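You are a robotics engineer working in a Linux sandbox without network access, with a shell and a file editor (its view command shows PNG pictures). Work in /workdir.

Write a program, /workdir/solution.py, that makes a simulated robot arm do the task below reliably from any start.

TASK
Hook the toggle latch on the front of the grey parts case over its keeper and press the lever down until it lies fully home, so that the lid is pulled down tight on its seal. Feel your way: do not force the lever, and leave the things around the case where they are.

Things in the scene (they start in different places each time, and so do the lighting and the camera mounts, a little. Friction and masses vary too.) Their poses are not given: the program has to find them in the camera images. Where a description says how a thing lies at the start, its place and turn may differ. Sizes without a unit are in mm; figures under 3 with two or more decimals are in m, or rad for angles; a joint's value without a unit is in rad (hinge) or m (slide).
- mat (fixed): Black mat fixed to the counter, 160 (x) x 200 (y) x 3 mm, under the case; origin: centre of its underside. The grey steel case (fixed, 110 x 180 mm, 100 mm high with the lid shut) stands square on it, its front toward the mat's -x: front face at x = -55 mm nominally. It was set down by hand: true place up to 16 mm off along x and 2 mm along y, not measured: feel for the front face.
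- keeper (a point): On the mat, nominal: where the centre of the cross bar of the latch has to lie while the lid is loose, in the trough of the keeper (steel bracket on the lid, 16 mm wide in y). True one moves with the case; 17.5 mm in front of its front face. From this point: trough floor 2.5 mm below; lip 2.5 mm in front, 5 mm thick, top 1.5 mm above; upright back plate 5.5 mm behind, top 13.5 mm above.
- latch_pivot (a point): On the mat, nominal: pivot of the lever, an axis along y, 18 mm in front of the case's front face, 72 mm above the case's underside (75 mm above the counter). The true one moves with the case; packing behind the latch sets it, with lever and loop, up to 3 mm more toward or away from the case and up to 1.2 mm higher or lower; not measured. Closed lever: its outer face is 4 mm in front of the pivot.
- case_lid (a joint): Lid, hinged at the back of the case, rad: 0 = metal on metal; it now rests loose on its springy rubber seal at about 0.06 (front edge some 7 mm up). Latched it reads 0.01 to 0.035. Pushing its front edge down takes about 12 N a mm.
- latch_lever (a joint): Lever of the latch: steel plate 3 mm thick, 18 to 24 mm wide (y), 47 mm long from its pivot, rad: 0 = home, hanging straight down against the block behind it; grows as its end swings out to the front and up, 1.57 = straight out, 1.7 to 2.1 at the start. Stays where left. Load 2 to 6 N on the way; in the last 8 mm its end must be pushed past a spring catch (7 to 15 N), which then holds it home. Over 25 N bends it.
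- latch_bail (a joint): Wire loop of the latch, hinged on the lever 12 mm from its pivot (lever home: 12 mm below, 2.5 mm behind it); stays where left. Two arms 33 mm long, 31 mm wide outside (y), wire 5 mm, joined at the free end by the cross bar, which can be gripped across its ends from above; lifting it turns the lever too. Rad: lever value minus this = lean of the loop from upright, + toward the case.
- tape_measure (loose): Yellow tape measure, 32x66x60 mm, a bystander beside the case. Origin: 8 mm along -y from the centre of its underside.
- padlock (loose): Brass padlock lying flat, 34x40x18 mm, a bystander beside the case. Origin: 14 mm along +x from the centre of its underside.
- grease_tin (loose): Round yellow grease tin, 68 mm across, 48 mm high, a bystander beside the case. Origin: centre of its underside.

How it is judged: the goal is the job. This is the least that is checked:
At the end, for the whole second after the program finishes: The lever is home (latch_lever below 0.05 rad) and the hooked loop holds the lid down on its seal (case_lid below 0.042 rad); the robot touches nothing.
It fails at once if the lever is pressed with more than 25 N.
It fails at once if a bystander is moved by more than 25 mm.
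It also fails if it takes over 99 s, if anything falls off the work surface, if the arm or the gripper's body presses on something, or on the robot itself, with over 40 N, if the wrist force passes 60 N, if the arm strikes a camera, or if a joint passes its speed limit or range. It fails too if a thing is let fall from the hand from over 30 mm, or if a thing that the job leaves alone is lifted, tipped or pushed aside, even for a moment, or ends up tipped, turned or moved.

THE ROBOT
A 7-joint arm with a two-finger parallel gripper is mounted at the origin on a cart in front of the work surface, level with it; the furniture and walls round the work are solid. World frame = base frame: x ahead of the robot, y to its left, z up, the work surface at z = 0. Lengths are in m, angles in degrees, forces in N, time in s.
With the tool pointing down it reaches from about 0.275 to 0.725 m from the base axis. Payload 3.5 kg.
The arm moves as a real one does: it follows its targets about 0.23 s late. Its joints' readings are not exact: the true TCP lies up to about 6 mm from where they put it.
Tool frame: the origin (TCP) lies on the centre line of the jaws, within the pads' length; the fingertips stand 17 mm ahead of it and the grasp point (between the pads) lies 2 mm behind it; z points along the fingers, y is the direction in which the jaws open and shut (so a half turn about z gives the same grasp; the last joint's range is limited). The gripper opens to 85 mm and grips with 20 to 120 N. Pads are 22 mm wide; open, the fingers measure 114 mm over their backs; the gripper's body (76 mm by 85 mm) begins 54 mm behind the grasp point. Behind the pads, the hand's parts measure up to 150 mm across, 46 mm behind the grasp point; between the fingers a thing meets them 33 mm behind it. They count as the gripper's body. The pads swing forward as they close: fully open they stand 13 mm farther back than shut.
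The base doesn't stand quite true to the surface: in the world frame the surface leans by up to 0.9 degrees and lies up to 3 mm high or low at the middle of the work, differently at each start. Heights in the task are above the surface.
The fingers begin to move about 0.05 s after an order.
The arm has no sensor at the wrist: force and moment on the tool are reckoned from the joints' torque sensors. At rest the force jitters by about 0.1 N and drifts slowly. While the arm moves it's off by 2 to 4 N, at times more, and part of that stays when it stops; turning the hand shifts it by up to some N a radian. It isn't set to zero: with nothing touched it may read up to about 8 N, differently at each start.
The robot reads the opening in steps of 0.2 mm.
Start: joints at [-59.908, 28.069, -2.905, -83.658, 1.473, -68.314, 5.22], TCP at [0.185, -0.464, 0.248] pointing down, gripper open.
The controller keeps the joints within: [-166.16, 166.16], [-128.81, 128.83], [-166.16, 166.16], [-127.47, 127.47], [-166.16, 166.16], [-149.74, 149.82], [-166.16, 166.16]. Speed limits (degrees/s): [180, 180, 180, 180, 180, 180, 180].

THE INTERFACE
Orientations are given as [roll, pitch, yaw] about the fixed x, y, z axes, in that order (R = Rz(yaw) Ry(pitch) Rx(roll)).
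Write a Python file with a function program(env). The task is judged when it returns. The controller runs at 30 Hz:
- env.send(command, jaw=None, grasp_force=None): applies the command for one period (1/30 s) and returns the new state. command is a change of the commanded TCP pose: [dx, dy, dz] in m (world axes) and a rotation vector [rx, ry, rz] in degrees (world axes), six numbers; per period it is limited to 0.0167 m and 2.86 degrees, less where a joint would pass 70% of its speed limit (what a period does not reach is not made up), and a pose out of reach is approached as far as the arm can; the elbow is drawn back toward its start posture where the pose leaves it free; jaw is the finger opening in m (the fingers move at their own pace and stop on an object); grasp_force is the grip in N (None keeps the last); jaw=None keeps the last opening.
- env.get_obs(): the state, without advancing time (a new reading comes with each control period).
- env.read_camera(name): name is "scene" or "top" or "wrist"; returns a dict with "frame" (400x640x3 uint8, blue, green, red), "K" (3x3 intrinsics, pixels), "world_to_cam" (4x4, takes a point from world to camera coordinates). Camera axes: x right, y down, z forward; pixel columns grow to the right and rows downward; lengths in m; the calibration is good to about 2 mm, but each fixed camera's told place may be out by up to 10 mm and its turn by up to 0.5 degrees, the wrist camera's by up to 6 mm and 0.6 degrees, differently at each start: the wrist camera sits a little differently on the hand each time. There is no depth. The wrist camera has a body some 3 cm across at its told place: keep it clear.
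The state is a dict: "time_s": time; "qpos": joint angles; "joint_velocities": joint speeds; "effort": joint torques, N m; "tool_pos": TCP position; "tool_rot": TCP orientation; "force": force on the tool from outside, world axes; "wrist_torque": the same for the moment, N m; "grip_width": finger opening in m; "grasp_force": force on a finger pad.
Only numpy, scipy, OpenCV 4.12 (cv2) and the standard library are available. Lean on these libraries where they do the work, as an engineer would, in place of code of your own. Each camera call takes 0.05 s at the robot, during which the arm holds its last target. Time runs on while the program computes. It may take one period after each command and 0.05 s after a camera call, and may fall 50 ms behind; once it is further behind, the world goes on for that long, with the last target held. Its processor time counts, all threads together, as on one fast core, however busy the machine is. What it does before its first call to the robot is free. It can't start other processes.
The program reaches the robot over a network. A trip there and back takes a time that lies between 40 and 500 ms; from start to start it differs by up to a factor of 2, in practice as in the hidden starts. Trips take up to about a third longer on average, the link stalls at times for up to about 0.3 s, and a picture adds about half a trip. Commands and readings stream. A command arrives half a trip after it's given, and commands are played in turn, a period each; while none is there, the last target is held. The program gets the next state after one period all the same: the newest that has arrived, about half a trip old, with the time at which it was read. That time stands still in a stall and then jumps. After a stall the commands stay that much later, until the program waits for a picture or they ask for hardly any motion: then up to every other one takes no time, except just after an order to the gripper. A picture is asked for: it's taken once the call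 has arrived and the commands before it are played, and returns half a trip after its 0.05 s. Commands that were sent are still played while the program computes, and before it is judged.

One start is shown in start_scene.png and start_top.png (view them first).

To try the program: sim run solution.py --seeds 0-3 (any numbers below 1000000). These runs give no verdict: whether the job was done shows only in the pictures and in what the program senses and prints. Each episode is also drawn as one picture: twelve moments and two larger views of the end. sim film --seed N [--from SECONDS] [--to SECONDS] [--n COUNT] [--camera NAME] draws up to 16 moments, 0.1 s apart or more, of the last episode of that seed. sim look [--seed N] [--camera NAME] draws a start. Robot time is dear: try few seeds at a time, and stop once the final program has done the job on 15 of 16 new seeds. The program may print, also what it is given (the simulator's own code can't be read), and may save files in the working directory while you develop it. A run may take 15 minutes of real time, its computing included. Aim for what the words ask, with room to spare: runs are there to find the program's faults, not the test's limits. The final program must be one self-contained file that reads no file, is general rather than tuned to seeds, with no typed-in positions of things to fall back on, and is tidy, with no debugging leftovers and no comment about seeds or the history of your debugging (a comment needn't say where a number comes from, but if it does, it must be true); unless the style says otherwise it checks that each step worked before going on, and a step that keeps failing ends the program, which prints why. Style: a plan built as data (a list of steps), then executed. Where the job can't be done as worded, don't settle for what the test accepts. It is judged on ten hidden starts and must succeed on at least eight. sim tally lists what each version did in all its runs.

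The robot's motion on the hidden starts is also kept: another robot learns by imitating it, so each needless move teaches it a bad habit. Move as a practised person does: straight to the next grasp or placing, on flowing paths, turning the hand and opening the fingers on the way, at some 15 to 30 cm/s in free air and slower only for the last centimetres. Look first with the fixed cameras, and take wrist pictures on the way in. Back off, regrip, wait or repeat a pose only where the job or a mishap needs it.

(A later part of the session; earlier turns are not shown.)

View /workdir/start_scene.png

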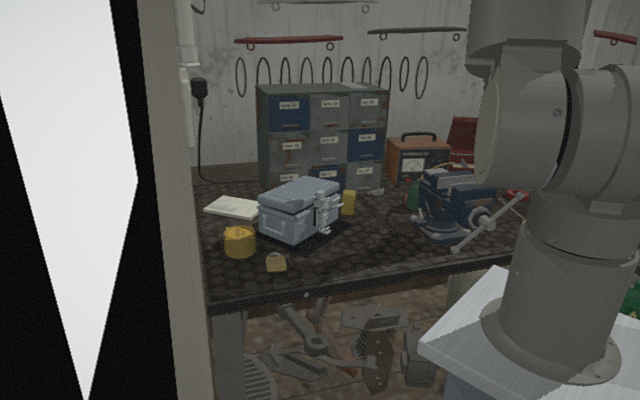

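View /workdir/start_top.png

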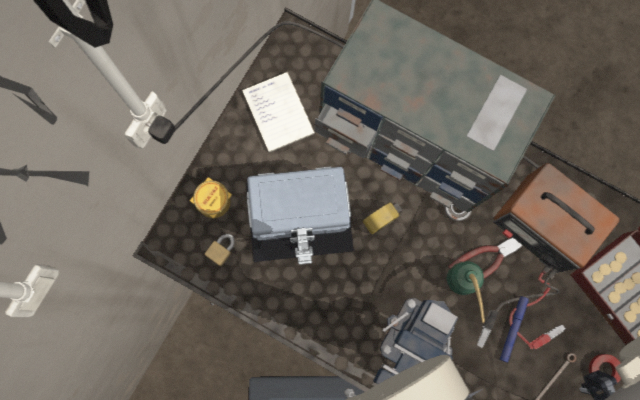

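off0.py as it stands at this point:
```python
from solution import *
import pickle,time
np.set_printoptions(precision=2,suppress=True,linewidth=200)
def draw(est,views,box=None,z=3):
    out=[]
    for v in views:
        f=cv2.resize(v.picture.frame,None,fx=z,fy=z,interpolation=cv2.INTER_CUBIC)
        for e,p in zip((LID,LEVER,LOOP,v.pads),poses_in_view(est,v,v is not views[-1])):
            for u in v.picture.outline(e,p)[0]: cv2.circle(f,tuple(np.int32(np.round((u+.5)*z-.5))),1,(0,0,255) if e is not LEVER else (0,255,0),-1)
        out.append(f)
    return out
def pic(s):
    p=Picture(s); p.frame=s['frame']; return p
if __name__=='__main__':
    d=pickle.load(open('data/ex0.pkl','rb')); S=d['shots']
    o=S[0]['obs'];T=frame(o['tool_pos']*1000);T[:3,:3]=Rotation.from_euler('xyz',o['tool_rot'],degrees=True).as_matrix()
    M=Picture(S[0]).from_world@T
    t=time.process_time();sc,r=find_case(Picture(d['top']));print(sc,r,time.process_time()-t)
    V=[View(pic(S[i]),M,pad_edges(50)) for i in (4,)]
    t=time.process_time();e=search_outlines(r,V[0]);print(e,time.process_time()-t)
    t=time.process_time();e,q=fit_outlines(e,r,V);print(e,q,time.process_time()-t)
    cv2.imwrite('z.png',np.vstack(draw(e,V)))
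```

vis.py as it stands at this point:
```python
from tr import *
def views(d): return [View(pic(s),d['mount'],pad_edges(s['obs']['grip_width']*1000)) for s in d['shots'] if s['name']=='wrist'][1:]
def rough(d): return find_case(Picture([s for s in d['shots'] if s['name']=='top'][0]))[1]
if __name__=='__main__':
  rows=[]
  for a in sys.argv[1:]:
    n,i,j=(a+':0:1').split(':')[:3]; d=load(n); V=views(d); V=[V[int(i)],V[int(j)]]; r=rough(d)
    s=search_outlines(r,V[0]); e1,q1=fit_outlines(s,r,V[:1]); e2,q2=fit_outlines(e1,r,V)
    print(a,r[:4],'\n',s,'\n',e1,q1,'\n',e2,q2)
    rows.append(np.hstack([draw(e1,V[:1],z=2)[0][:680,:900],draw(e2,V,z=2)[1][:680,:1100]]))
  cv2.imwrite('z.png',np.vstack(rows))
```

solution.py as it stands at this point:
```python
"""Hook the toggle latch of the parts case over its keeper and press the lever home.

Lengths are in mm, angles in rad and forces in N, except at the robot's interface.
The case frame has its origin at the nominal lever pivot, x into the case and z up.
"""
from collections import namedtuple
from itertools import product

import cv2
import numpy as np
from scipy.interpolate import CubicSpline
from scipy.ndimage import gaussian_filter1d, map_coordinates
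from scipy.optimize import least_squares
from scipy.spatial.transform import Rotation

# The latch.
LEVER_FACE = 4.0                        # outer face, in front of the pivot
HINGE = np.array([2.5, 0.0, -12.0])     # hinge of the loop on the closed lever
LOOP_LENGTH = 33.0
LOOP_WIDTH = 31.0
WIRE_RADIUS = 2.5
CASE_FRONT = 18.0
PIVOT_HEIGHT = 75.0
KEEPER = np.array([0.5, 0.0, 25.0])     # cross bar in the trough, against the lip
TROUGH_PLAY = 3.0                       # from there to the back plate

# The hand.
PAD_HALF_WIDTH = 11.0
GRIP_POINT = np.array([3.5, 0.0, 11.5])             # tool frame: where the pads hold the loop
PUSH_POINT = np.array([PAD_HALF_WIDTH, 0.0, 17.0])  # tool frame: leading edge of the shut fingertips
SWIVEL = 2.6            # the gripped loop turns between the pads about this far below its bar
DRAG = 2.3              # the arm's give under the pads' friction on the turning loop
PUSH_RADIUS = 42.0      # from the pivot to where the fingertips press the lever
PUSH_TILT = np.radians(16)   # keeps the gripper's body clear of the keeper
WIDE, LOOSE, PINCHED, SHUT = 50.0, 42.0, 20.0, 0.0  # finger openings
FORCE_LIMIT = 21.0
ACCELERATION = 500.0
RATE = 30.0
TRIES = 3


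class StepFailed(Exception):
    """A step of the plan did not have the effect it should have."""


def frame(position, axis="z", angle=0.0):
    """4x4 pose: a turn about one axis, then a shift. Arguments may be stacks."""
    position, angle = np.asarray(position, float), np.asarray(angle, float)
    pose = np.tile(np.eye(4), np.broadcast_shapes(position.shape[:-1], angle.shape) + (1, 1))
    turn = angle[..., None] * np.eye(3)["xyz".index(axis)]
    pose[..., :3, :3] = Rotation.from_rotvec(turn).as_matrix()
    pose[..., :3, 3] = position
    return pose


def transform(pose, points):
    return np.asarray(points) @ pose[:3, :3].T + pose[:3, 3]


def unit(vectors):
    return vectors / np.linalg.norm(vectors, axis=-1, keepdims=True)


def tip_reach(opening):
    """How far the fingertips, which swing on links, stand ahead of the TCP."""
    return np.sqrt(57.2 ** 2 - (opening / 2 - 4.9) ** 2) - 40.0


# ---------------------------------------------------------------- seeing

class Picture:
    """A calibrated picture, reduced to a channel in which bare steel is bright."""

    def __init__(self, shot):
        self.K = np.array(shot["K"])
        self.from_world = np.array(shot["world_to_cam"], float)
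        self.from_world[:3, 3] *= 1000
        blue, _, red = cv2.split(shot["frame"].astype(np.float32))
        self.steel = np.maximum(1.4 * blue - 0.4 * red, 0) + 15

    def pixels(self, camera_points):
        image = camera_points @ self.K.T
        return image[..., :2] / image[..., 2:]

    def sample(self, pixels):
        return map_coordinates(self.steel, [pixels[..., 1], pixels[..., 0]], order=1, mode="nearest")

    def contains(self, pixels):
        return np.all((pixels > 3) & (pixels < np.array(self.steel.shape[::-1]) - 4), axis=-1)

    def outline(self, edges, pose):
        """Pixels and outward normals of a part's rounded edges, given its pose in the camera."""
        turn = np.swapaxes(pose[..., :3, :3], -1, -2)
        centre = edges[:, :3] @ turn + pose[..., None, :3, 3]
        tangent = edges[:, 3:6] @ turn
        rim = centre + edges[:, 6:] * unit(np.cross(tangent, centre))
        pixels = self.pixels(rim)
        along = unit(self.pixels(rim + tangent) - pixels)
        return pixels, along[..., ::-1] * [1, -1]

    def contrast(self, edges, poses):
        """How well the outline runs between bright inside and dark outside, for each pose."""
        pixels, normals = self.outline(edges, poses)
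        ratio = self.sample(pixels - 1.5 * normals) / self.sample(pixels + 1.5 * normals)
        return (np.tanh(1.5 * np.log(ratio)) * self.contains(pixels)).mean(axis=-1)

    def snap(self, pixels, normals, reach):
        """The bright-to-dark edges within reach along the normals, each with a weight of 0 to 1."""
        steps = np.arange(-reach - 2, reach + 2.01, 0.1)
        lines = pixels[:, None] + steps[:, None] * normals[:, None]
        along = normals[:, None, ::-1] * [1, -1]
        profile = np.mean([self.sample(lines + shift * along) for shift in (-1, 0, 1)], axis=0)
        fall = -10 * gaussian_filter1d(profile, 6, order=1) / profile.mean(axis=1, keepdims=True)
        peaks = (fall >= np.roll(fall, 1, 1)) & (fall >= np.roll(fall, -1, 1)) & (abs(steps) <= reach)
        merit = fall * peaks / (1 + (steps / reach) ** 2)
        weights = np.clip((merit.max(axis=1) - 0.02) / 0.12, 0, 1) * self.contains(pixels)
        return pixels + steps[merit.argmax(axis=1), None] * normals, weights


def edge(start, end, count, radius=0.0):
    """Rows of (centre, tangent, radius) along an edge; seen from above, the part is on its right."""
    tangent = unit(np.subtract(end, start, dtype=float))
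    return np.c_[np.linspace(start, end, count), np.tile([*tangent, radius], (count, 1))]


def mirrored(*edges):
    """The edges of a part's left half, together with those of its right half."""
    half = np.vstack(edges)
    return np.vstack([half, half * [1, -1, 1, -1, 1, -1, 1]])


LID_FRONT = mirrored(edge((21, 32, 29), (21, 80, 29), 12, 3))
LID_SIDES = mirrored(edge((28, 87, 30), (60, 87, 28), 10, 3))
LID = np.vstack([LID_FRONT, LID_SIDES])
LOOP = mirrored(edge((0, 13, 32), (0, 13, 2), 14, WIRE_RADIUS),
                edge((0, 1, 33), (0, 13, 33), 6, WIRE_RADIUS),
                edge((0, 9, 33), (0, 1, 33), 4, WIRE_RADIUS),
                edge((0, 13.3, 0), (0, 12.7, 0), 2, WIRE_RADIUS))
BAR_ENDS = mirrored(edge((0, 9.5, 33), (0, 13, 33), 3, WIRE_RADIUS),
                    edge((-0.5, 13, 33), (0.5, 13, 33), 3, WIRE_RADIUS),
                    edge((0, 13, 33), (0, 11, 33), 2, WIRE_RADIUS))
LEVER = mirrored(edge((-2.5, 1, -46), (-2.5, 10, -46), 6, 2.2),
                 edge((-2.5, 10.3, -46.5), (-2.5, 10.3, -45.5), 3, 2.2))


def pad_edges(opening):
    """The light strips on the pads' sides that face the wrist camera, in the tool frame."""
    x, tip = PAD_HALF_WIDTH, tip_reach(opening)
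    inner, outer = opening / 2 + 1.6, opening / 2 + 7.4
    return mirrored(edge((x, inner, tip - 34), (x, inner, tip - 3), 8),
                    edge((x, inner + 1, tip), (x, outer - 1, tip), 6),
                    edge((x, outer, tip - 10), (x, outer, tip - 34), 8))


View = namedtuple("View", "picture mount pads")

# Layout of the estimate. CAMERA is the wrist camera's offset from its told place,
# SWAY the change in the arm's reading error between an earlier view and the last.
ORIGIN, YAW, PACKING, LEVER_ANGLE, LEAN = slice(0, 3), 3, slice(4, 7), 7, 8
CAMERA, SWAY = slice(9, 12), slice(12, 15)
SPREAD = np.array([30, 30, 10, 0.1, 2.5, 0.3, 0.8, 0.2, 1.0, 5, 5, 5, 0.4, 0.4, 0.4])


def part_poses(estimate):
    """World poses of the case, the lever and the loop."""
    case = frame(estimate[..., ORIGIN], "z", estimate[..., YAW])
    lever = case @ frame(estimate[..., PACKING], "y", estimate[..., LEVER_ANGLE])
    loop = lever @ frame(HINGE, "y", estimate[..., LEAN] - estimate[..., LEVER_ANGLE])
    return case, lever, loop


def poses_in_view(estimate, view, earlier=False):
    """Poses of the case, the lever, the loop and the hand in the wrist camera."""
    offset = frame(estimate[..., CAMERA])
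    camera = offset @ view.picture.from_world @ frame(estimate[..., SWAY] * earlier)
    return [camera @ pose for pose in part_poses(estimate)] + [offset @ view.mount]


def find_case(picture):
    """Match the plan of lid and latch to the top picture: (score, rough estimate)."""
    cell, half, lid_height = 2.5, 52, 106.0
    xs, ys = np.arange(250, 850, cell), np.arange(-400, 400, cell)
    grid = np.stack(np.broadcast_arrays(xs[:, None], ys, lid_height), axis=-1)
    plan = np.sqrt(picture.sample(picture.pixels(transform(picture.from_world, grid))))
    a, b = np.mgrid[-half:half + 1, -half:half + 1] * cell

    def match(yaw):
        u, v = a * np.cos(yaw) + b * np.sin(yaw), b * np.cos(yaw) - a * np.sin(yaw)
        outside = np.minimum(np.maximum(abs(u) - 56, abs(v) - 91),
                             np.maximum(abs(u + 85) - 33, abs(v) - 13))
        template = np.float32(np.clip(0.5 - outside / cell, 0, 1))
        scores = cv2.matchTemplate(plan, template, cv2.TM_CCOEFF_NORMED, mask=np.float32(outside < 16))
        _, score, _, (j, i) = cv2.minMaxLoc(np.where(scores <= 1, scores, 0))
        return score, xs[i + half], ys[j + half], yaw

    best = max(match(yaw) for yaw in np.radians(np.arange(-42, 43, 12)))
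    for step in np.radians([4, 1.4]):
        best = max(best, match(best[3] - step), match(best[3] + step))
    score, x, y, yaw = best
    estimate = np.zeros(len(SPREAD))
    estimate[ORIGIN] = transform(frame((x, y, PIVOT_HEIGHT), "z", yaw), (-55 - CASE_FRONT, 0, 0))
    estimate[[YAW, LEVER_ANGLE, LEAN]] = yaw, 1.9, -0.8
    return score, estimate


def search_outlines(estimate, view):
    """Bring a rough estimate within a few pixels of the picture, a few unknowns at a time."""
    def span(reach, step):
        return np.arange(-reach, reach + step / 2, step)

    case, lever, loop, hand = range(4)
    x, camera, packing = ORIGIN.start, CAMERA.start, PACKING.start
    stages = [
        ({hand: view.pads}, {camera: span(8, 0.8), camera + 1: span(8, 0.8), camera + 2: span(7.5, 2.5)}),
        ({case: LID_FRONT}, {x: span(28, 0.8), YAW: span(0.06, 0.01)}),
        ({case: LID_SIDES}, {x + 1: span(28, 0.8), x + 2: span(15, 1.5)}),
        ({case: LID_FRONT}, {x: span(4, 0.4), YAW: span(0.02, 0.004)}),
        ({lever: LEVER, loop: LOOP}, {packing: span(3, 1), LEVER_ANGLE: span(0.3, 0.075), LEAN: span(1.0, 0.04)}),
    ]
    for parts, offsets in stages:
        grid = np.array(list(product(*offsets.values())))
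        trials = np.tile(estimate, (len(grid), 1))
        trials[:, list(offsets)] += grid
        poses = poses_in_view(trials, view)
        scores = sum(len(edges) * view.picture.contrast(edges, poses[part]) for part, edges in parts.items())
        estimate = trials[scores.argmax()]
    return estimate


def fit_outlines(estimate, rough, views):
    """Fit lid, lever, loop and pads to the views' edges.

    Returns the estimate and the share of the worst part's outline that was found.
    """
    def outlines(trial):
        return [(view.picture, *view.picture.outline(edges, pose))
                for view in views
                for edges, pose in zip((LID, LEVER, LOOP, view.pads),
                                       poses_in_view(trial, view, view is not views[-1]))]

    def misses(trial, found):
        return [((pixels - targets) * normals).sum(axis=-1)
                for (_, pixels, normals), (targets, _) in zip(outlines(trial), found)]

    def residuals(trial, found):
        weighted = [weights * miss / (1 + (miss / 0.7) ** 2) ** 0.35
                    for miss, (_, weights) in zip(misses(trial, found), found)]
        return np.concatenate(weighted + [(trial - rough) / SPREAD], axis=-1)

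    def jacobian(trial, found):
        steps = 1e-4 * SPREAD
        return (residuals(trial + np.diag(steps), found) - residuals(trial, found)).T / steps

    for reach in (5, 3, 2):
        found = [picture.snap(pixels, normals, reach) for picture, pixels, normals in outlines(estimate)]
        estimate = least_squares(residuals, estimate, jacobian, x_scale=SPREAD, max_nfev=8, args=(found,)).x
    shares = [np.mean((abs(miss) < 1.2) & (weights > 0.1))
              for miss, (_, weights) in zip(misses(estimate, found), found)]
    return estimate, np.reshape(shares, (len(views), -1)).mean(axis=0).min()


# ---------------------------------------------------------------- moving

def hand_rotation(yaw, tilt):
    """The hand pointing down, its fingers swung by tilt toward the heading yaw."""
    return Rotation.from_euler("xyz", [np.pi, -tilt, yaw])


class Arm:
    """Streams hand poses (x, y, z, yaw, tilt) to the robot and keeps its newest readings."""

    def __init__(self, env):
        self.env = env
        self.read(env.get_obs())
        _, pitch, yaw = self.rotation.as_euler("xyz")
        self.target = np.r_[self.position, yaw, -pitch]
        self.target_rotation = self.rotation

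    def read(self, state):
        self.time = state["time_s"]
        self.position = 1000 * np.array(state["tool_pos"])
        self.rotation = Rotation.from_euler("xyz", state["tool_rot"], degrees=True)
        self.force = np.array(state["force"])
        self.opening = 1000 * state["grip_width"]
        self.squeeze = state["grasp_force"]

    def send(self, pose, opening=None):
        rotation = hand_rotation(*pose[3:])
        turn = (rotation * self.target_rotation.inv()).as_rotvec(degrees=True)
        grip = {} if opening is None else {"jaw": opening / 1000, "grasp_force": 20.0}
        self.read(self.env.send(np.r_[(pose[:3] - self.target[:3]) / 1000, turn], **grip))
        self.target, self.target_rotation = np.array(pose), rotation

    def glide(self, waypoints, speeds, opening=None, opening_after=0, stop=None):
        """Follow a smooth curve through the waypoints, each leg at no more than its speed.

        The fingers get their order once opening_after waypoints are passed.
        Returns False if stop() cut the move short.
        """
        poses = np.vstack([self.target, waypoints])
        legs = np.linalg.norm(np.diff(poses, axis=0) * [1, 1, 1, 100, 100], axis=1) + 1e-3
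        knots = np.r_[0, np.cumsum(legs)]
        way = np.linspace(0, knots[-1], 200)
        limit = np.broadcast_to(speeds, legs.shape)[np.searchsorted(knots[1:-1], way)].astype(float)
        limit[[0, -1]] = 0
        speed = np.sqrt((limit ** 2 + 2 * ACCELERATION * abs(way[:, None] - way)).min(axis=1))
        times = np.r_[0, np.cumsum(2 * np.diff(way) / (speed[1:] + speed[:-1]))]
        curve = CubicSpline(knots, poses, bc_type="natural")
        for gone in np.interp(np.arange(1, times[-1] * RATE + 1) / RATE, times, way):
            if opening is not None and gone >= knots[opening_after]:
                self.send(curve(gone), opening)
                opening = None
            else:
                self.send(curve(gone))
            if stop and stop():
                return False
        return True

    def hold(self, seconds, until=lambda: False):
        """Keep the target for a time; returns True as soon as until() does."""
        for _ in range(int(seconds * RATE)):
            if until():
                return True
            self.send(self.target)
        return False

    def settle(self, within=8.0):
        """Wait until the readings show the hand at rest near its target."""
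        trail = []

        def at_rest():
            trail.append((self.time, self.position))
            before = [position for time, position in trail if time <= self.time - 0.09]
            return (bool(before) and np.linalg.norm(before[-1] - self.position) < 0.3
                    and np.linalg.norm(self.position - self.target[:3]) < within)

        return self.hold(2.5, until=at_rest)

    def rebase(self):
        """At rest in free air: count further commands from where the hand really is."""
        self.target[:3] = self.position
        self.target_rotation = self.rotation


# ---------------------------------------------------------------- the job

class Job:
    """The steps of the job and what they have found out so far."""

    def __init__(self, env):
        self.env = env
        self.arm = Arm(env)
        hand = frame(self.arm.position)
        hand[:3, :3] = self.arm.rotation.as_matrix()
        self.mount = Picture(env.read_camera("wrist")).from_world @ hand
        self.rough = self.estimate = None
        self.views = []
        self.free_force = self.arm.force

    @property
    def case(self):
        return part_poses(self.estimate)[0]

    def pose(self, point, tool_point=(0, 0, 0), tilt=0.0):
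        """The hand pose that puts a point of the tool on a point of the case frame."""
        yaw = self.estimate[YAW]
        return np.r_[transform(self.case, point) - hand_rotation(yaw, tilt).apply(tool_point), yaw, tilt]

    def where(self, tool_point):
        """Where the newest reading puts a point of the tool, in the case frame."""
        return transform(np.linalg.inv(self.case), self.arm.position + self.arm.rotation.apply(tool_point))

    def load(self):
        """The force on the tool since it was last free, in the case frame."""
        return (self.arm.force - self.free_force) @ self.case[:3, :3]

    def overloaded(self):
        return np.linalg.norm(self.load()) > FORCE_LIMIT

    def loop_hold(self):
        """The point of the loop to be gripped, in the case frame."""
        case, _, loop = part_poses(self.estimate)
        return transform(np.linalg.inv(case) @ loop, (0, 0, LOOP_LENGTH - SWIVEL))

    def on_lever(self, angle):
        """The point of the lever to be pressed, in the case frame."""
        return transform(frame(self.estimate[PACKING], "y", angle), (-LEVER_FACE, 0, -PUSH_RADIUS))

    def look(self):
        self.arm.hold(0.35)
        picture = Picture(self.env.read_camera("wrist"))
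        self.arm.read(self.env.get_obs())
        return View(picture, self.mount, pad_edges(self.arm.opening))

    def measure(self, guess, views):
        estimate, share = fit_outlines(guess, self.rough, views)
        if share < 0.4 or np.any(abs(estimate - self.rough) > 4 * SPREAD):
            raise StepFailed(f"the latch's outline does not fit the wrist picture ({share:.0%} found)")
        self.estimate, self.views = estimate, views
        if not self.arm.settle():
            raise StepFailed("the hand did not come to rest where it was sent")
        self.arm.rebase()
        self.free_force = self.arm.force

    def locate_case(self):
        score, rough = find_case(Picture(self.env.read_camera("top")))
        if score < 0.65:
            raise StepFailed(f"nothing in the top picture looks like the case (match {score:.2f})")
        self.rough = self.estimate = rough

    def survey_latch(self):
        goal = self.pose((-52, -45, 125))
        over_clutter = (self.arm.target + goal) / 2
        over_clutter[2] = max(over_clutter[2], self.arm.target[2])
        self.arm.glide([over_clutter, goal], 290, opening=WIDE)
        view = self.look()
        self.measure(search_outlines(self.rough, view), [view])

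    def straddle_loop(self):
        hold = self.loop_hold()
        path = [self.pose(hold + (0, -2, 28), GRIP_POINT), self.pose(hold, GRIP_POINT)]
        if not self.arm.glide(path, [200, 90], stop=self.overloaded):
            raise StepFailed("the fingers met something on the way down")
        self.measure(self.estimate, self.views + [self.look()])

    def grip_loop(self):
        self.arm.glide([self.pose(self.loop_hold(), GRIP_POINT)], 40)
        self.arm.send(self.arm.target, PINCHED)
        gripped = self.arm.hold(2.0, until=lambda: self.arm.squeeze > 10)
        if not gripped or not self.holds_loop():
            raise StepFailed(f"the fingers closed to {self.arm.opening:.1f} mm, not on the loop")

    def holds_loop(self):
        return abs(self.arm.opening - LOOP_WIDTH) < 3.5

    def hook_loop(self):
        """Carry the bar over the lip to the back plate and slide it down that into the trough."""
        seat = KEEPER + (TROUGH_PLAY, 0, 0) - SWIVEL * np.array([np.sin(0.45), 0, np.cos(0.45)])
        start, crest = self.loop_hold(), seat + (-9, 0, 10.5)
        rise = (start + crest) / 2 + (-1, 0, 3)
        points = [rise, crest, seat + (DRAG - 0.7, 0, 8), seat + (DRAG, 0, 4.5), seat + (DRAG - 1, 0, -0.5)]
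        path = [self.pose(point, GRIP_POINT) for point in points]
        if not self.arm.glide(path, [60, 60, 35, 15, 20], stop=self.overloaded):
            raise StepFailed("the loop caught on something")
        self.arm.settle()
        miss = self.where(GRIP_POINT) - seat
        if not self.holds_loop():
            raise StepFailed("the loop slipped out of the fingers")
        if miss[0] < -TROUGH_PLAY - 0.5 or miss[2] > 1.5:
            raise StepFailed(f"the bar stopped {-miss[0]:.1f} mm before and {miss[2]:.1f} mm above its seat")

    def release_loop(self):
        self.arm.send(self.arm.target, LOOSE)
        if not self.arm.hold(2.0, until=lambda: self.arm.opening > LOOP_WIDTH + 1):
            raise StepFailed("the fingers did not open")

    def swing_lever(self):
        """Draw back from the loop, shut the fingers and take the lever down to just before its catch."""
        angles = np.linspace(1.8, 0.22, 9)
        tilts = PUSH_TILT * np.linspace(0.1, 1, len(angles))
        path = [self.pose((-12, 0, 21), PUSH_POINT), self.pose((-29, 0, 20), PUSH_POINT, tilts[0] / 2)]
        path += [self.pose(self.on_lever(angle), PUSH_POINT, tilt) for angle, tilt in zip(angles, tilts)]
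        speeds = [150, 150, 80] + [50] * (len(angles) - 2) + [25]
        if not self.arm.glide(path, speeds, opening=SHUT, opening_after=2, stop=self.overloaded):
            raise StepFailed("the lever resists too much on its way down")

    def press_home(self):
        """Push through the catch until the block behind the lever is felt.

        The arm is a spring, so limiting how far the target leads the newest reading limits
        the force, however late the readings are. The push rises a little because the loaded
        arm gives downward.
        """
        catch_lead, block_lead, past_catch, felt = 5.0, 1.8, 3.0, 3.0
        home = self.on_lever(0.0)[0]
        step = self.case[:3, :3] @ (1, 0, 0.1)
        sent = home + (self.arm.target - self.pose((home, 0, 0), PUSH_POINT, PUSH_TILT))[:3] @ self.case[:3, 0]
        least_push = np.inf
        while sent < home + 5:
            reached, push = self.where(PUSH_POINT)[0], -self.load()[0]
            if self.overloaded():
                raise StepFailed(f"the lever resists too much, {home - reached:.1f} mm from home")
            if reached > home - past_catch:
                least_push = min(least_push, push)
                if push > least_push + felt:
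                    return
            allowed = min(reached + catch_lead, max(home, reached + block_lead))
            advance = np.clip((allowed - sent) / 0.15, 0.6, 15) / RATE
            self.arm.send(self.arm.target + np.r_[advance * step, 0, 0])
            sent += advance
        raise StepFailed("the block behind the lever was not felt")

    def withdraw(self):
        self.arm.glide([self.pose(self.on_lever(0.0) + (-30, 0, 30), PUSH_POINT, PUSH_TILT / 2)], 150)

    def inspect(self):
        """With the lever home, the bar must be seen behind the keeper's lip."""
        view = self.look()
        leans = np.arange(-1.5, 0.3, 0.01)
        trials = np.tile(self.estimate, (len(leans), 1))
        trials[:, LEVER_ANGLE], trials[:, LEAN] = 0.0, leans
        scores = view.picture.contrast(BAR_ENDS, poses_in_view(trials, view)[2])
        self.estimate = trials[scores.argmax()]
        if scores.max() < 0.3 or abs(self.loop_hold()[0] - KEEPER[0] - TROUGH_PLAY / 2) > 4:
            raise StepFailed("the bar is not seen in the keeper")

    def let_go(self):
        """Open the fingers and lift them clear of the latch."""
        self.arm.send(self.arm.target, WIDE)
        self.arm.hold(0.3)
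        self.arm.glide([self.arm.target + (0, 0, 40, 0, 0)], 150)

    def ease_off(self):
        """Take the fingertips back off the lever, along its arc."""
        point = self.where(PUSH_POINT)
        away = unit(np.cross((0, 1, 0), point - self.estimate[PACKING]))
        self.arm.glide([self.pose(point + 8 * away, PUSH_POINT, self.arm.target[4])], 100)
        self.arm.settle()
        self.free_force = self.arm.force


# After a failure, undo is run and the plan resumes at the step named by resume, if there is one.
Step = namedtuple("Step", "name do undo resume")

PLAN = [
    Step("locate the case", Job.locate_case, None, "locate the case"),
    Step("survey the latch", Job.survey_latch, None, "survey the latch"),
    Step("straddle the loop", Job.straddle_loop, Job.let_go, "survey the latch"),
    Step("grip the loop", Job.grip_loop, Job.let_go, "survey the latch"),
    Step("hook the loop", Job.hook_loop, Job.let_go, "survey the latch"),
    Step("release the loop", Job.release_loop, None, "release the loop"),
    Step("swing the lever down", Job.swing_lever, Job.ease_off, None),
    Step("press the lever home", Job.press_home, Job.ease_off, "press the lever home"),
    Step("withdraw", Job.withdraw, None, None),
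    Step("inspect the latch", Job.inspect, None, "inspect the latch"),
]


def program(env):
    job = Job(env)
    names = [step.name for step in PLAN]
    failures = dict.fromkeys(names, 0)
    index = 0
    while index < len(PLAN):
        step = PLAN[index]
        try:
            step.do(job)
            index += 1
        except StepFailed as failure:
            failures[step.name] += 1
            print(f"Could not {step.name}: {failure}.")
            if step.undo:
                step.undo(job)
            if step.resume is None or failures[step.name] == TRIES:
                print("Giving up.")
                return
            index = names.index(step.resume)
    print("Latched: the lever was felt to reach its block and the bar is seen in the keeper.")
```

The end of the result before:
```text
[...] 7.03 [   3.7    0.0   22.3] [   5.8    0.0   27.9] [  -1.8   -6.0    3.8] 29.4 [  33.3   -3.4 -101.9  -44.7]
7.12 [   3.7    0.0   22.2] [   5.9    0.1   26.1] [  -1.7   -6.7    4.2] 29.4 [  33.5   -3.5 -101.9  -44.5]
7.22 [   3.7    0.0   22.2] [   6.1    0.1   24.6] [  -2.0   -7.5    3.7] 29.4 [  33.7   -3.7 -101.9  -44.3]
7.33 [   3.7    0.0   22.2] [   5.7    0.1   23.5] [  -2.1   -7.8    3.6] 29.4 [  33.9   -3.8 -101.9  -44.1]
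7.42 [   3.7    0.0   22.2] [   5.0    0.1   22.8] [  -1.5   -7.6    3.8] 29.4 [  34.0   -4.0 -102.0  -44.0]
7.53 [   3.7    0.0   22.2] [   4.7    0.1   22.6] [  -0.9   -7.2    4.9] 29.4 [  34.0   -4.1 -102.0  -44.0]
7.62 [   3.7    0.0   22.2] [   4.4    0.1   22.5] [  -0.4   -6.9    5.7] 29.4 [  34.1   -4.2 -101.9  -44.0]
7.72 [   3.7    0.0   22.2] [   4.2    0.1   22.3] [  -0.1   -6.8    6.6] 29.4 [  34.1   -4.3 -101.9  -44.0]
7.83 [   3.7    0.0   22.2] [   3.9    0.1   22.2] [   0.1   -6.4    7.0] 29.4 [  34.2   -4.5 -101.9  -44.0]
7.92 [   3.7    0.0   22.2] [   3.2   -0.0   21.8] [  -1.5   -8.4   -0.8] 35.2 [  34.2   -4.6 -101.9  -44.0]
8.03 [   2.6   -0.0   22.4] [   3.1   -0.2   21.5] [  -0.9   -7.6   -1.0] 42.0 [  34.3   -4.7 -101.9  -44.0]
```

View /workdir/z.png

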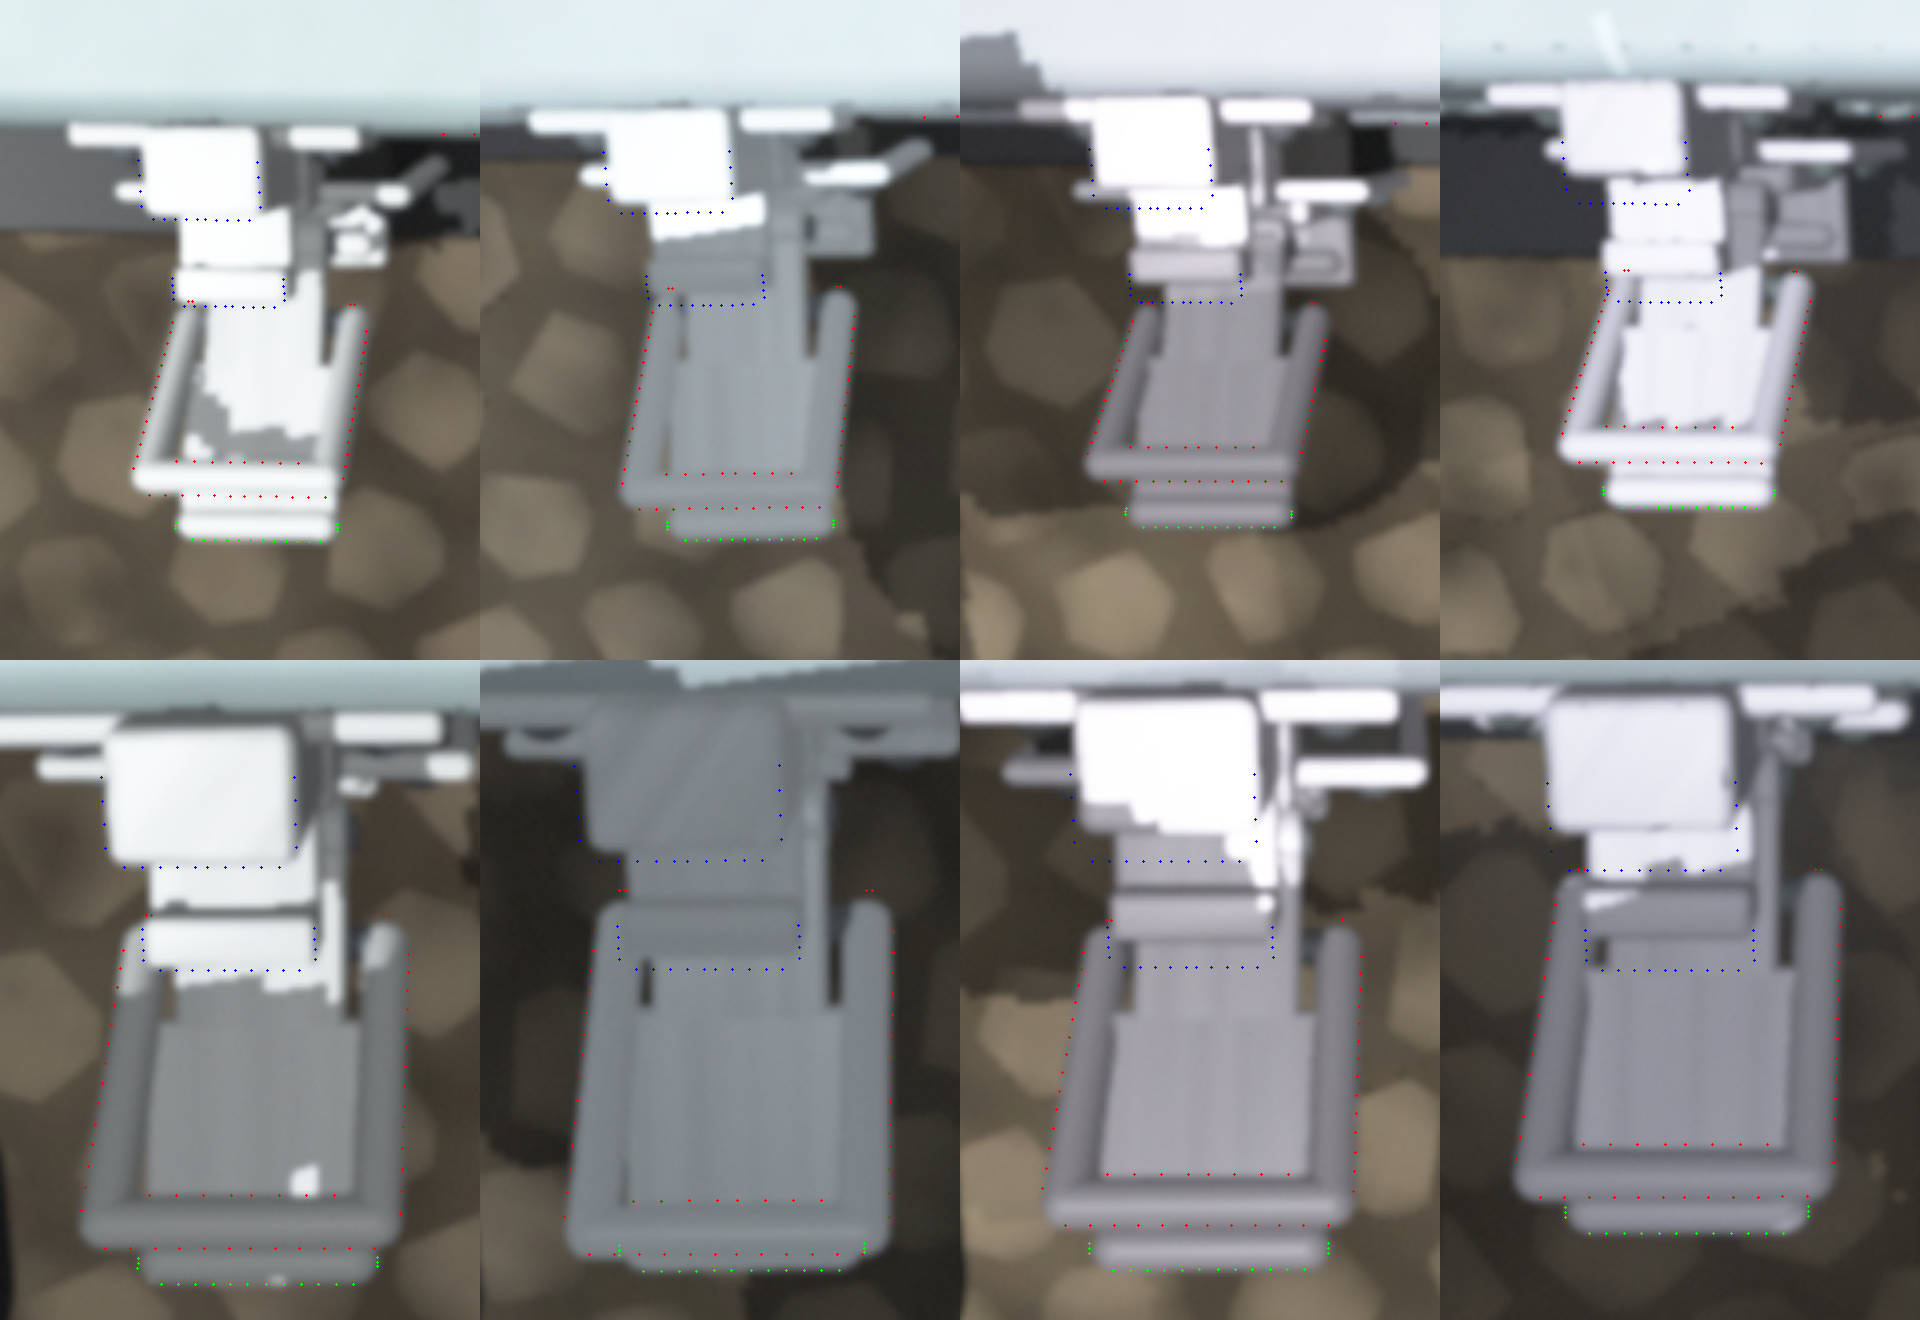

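```bash
cd /workdir; python3 - <<'E'
s=open('solution.py').read()
def between(a,b,new):
    global s
    i=s.index(a); j=s.index(b,i); s=s[:i]+new+s[j:]
def rep(a,b):
    global s
    assert s.count(a)==1,a
    s=s.replace(a,b)
rep('LID = np.vstack([LID_FRONT, LID_SIDES])\n','''BRACKET = mirrored(edge(KEEPER + (-7, 1, 1.4), KEEPER + (-7, 6.5, 1.4), 4, 0.5),
                   edge(KEEPER + (6.8, 1, 12.6), KEEPER + (6.8, 6.5, 12.6), 4, 0.5),
                   edge(KEEPER + (8, 7.5, 12.5), KEEPER + (14, 7.5, 12.2), 4, 0.5))
''')
rep('''edge((-2.5, 1, -46), (-2.5, 10, -46), 6, 2.2),
                 edge((-2.5, 10.3, -46.5), (-2.5, 10.3, -45.5), 3, 2.2))''','''edge((-2.5, 1, -45.2), (-2.5, 10, -45.2), 6, 2.2),
                 edge((-2.5, 10.1, -45.7), (-2.5, 10.1, -44.7), 3, 2.2))''')
between('View = namedtuple','def find_case','''View = namedtuple("View", "picture mount pads")
CASE, ON_LEVER, ON_LOOP, HAND = range(4)

# Layout of the estimate. CAMERA is the wrist camera's offset from its told place,
# SWAY the change in the arm's reading error between an earlier view and the last.
ORIGIN, YAW, PACKING, LEVER_ANGLE, LEAN = slice(0, 3), 3, slice(4, 7), 7, 8
CAMERA, SWAY, ROLL = slice(9, 12), slice(12, 15), 15
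SPREAD = np.array([30, 30, 10, 0.1, 2.5, 0.3, 0.8, 0.2, 1.0, 5, 5, 5, 0.5, 0.5, 0.5, 0.01])


def part_poses(estimate):
    """World poses of the case, the lever and the loop."""
    case = frame(estimate[..., ORIGIN], "z", estimate[..., YAW]) @ frame((0, 0, 0), "x", estimate[..., ROLL])
    lever = case @ frame(estimate[..., PACKING], "y", estimate[..., LEVER_ANGLE])
    loop = lever @ frame(HINGE, "y", estimate[..., LEAN] - estimate[..., LEVER_ANGLE])
    return case, lever, loop


def poses_in_view(estimate, view, earlier=False):
    """Poses of the case, the lever, the loop and the hand in the wrist camera."""
    offset = frame(estimate[..., CAMERA])
    camera = offset @ view.picture.from_world @ frame(estimate[..., SWAY] * earlier)
    return [camera @ pose for pose in part_poses(estimate)] + [offset @ view.mount]


''')
between('def search_outlines','# ---------------------------------------------------------------- moving','''def search_outlines(estimate, view, first):
    """Bring an estimate within a few pixels of the picture, a few unknowns at a time."""
    def span(reach, step):
        return np.arange(-reach, reach + step / 2, step)

    x, camera, packing = ORIGIN.start, CAMERA.start, PACKING.start
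    lid_edge = ({CASE: LID_FRONT}, {x: span(4, 0.4), YAW: span(0.028, 0.004)})
    latch = {ON_LEVER: LEVER, ON_LOOP: LOOP}
    if first:
        stages = [
            ({HAND: view.pads}, {camera: span(8, 1), camera + 1: span(8, 1), camera + 2: span(6, 3)}),
            ({CASE: LID_FRONT}, {x: span(28, 0.8), YAW: span(0.06, 0.012)}),
            ({CASE: LID_SIDES}, {x + 1: span(28, 0.8), x + 2: span(12, 1.5)}),
            lid_edge,
            (latch, {packing: span(4, 1), LEVER_ANGLE: span(0.3, 0.1), LEAN: span(0.9, 0.045)}),
        ]
    else:
        stages = [lid_edge, (latch, {packing: span(4, 0.5), LEAN: span(0.16, 0.02), x + 1: span(1.5, 0.75)})]
    for parts, offsets in stages:
        grid = np.array(list(product(*offsets.values())))
        trials = np.tile(estimate, (len(grid), 1))
        trials[:, list(offsets)] += grid
        poses = poses_in_view(trials, view)
        scores = sum(len(edges) * view.picture.contrast(edges, poses[part]) for part, edges in parts.items())
        estimate = trials[scores.argmax()]
    return estimate


def fit_outlines(estimate, rough, views):
    """Fit lid, keeper, lever, loop and pads to the views' edges.

    The lid's front edge is taken from the last view only: from farther off, the rim of the
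    case can show beyond it. Returns the estimate and the least share found, in the last
    view, of that edge and of the outlines of lever, loop and pads.
    """
    def outlines(trial):
        for view in views:
            earlier = view is not views[-1]
            poses = poses_in_view(trial, view, earlier)
            parts = [(CASE, LID_SIDES), (CASE, BRACKET), (ON_LEVER, LEVER), (ON_LOOP, LOOP), (HAND, view.pads)]
            for part, edges in parts + ([] if earlier else [(CASE, LID_FRONT)]):
                yield view.picture, *view.picture.outline(edges, poses[part])

    def misses(trial, found):
        return [((pixels - targets) * normals).sum(axis=-1)
                for (_, pixels, normals), (targets, _) in zip(outlines(trial), found)]

    def residuals(trial, found):
        weighted = [weights * miss / (1 + (miss / 0.7) ** 2) ** 0.35
                    for miss, (_, weights) in zip(misses(trial, found), found)]
        return np.concatenate(weighted + [(trial - rough) / SPREAD], axis=-1)

    def jacobian(trial, found):
        steps = 1e-4 * SPREAD
        return (residuals(trial + np.diag(steps), found) - residuals(trial, found)).T / steps

    for reach in (5, 4, 3, 2):
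        found = [picture.snap(pixels, normals, reach) for picture, pixels, normals in outlines(estimate)]
        estimate = least_squares(residuals, estimate, jacobian, x_scale=SPREAD, max_nfev=6, args=(found,)).x
    shares = [np.mean((abs(miss) < 1.2) & (weights > 0.1))
              for miss, (_, weights) in zip(misses(estimate, found), found)]
    return estimate, min(shares[-4:])


''')
between('    def measure(self','        if share <','''    def measure(self, views):
        first = len(views) == 1
        guess = search_outlines(self.rough if first else self.estimate, views[-1], first)
        estimate, share = fit_outlines(guess, self.rough, views)
''')
rep('''        view = self.look()
        self.measure(search_outlines(self.rough, view), [view])''','''        self.measure([self.look()])''')
rep('self.measure(self.estimate, self.views + [self.look()])','self.measure(self.views + [self.look()])')
rep('(-52, -45, 125)','(-29, -20, 115)')
open('solution.py','w').write(s)
E
sed -i 's/zip((LID,LEVER/zip((np.vstack([LID_FRONT,LID_SIDES,BRACKET]),LEVER/' off0.py
sed -i 's/s=search_outlines(r,V\[0\])/s=search_outlines(r,V[0],True)/; s/fit_outlines(e1,r,V)/fit_outlines(search_outlines(e1,V[1],False),r,V)/' vis.py
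cat > cal3.py <<'E'
from vis import *
import solution as S
names='frontx frontz sidey sidez kz beadl beady'.split()
def model(g):
    F=LID_FRONT+np.r_[g[0],0,g[1],0,0,0,0]; Sd=LID_SIDES.copy(); Sd[:,1]+=np.sign(Sd[:,1])*g[2]; Sd[:,2]+=g[3]
    B=BRACKET+np.r_[0,0,g[4],0,0,0,0]; L=LEVER.copy(); L[:,2]-=g[5]; L[:,1]+=np.sign(L[:,1])*g[6]
    return F,Sd,B,L
D=[]
for n in sys.argv[1:]:
    d=load(n); V=views(d)[:2]; r=rough(d)
    e1,q1=fit_outlines(search_outlines(r,V[0],True),r,V[:1]); e,q=fit_outlines(search_outlines(e1,V[1],False),r,V); print(n,e,'%.2f %.2f'%(q1,q)); D.append((V,r,e))
def outl(g,e,V):
    F,Sd,B,L=model(g)
    for k,v in enumerate(V):
        P=poses_in_view(e,v,k==0)
        for p,ed in [(0,Sd),(0,B),(1,L),(2,LOOP),(3,v.pads)]+[(0,F)]*k: yield v.picture,*v.picture.outline(ed,P[p])
N=len(SPREAD); x=np.r_[np.zeros(7),np.concatenate([d[2] for d in D])]
from scipy.optimize import approx_fprime
for reach in (3,2.5,2):
    fd=[[p.snap(u,n,reach) for p,u,n in outl(x[:7],x[7+i*N:7+i*N+N],d[0])] for i,d in enumerate(D)]
    def one(y,i):
        m=np.concatenate([((u-t)*n).sum(1)*w for (_,u,n),(t,w) in zip(outl(y[:7],y[7:],D[i][0]),fd[i])])
        return np.r_[m/(1+(m/.7)**2)**.25,(y[7:]-D[i][1])/SPREAD]
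    ix=lambda i:np.r_[:7,7+i*N:7+i*N+N]
    res=lambda x:np.concatenate([one(x[ix(i)],i) for i in range(len(D))]+[x[:7]/2])
    def jac(x):
        B=[]
        for i in range(len(D)):
            j=approx_fprime(x[ix(i)],one,1e-6,i); b=np.zeros((len(j),len(x))); b[:,ix(i)]=j; B.append(b)
        return np.vstack(B+[np.eye(7,len(x))/2])
    o=least_squares(res,x,jac,x_scale=np.r_[np.ones(7),np.tile(SPREAD,len(D))],max_nfev=15); x=o.x
print(names,x[:7],np.sqrt(np.diag(np.linalg.inv(o.jac.T@o.jac)))[:7]); print(x[7:].reshape(-1,N))
E
python3 cal3.py 0 1 2 3 4; python3 vis.py 2 3 4 >/dev/null
```

View /workdir/z.png

```text
Traceback (most recent call last):
  File "/workdir/cal3.py", line 10, in <module>
    d=load(n); V=views(d)[:2]; r=rough(d)
  File "/workdir/tr.py", line 4, in load
    d=pickle.load(open(glob.glob('runs/%s_*.pkl'%n)[0],'rb')); e=d['est']; C=np.linalg.inv(part_poses(e)[0]); L=d['log']
                                                                                           ~~~~~~~~~~^^^
  File "/workdir/solution.py", line 169, in part_poses
    case = frame(estimate[..., ORIGIN], "z", estimate[..., YAW]) @ frame((0, 0, 0), "x", estimate[..., ROLL])
                                                                                         ~~~~~~~~^^^^^^^^^^^
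IndexError: index 15 is out of bounds for axis 0 with size 15
Traceback (most recent call last):
  File "/workdir/vis.py", line 7, in <module>
    n,i,j=(a+':0:1').split(':')[:3]; d=load(n); V=views(d); V=[V[int(i)],V[int(j)]]; r=rough(d)
                                       ~~~~^^^
  File "/workdir/tr.py", line 4, in load
    d=pickle.load(open(glob.glob('runs/%s_*.pkl'%n)[0],'rb')); e=d['est']; C=np.linalg.inv(part_poses(e)[0]); L=d['log']
                                                                                           ~~~~~~~~~~^^^
  File "/workdir/solution.py", line 169, in part_poses
    case = frame(estimate[..., ORIGIN], "z", estimate[..., YAW]) @ frame((0, 0, 0), "x", estimate[..., ROLL])
                                                                                         ~~~~~~~~^^^^^^^^^^^
IndexError: index 15 is out of bounds for axis 0 with size 15
```

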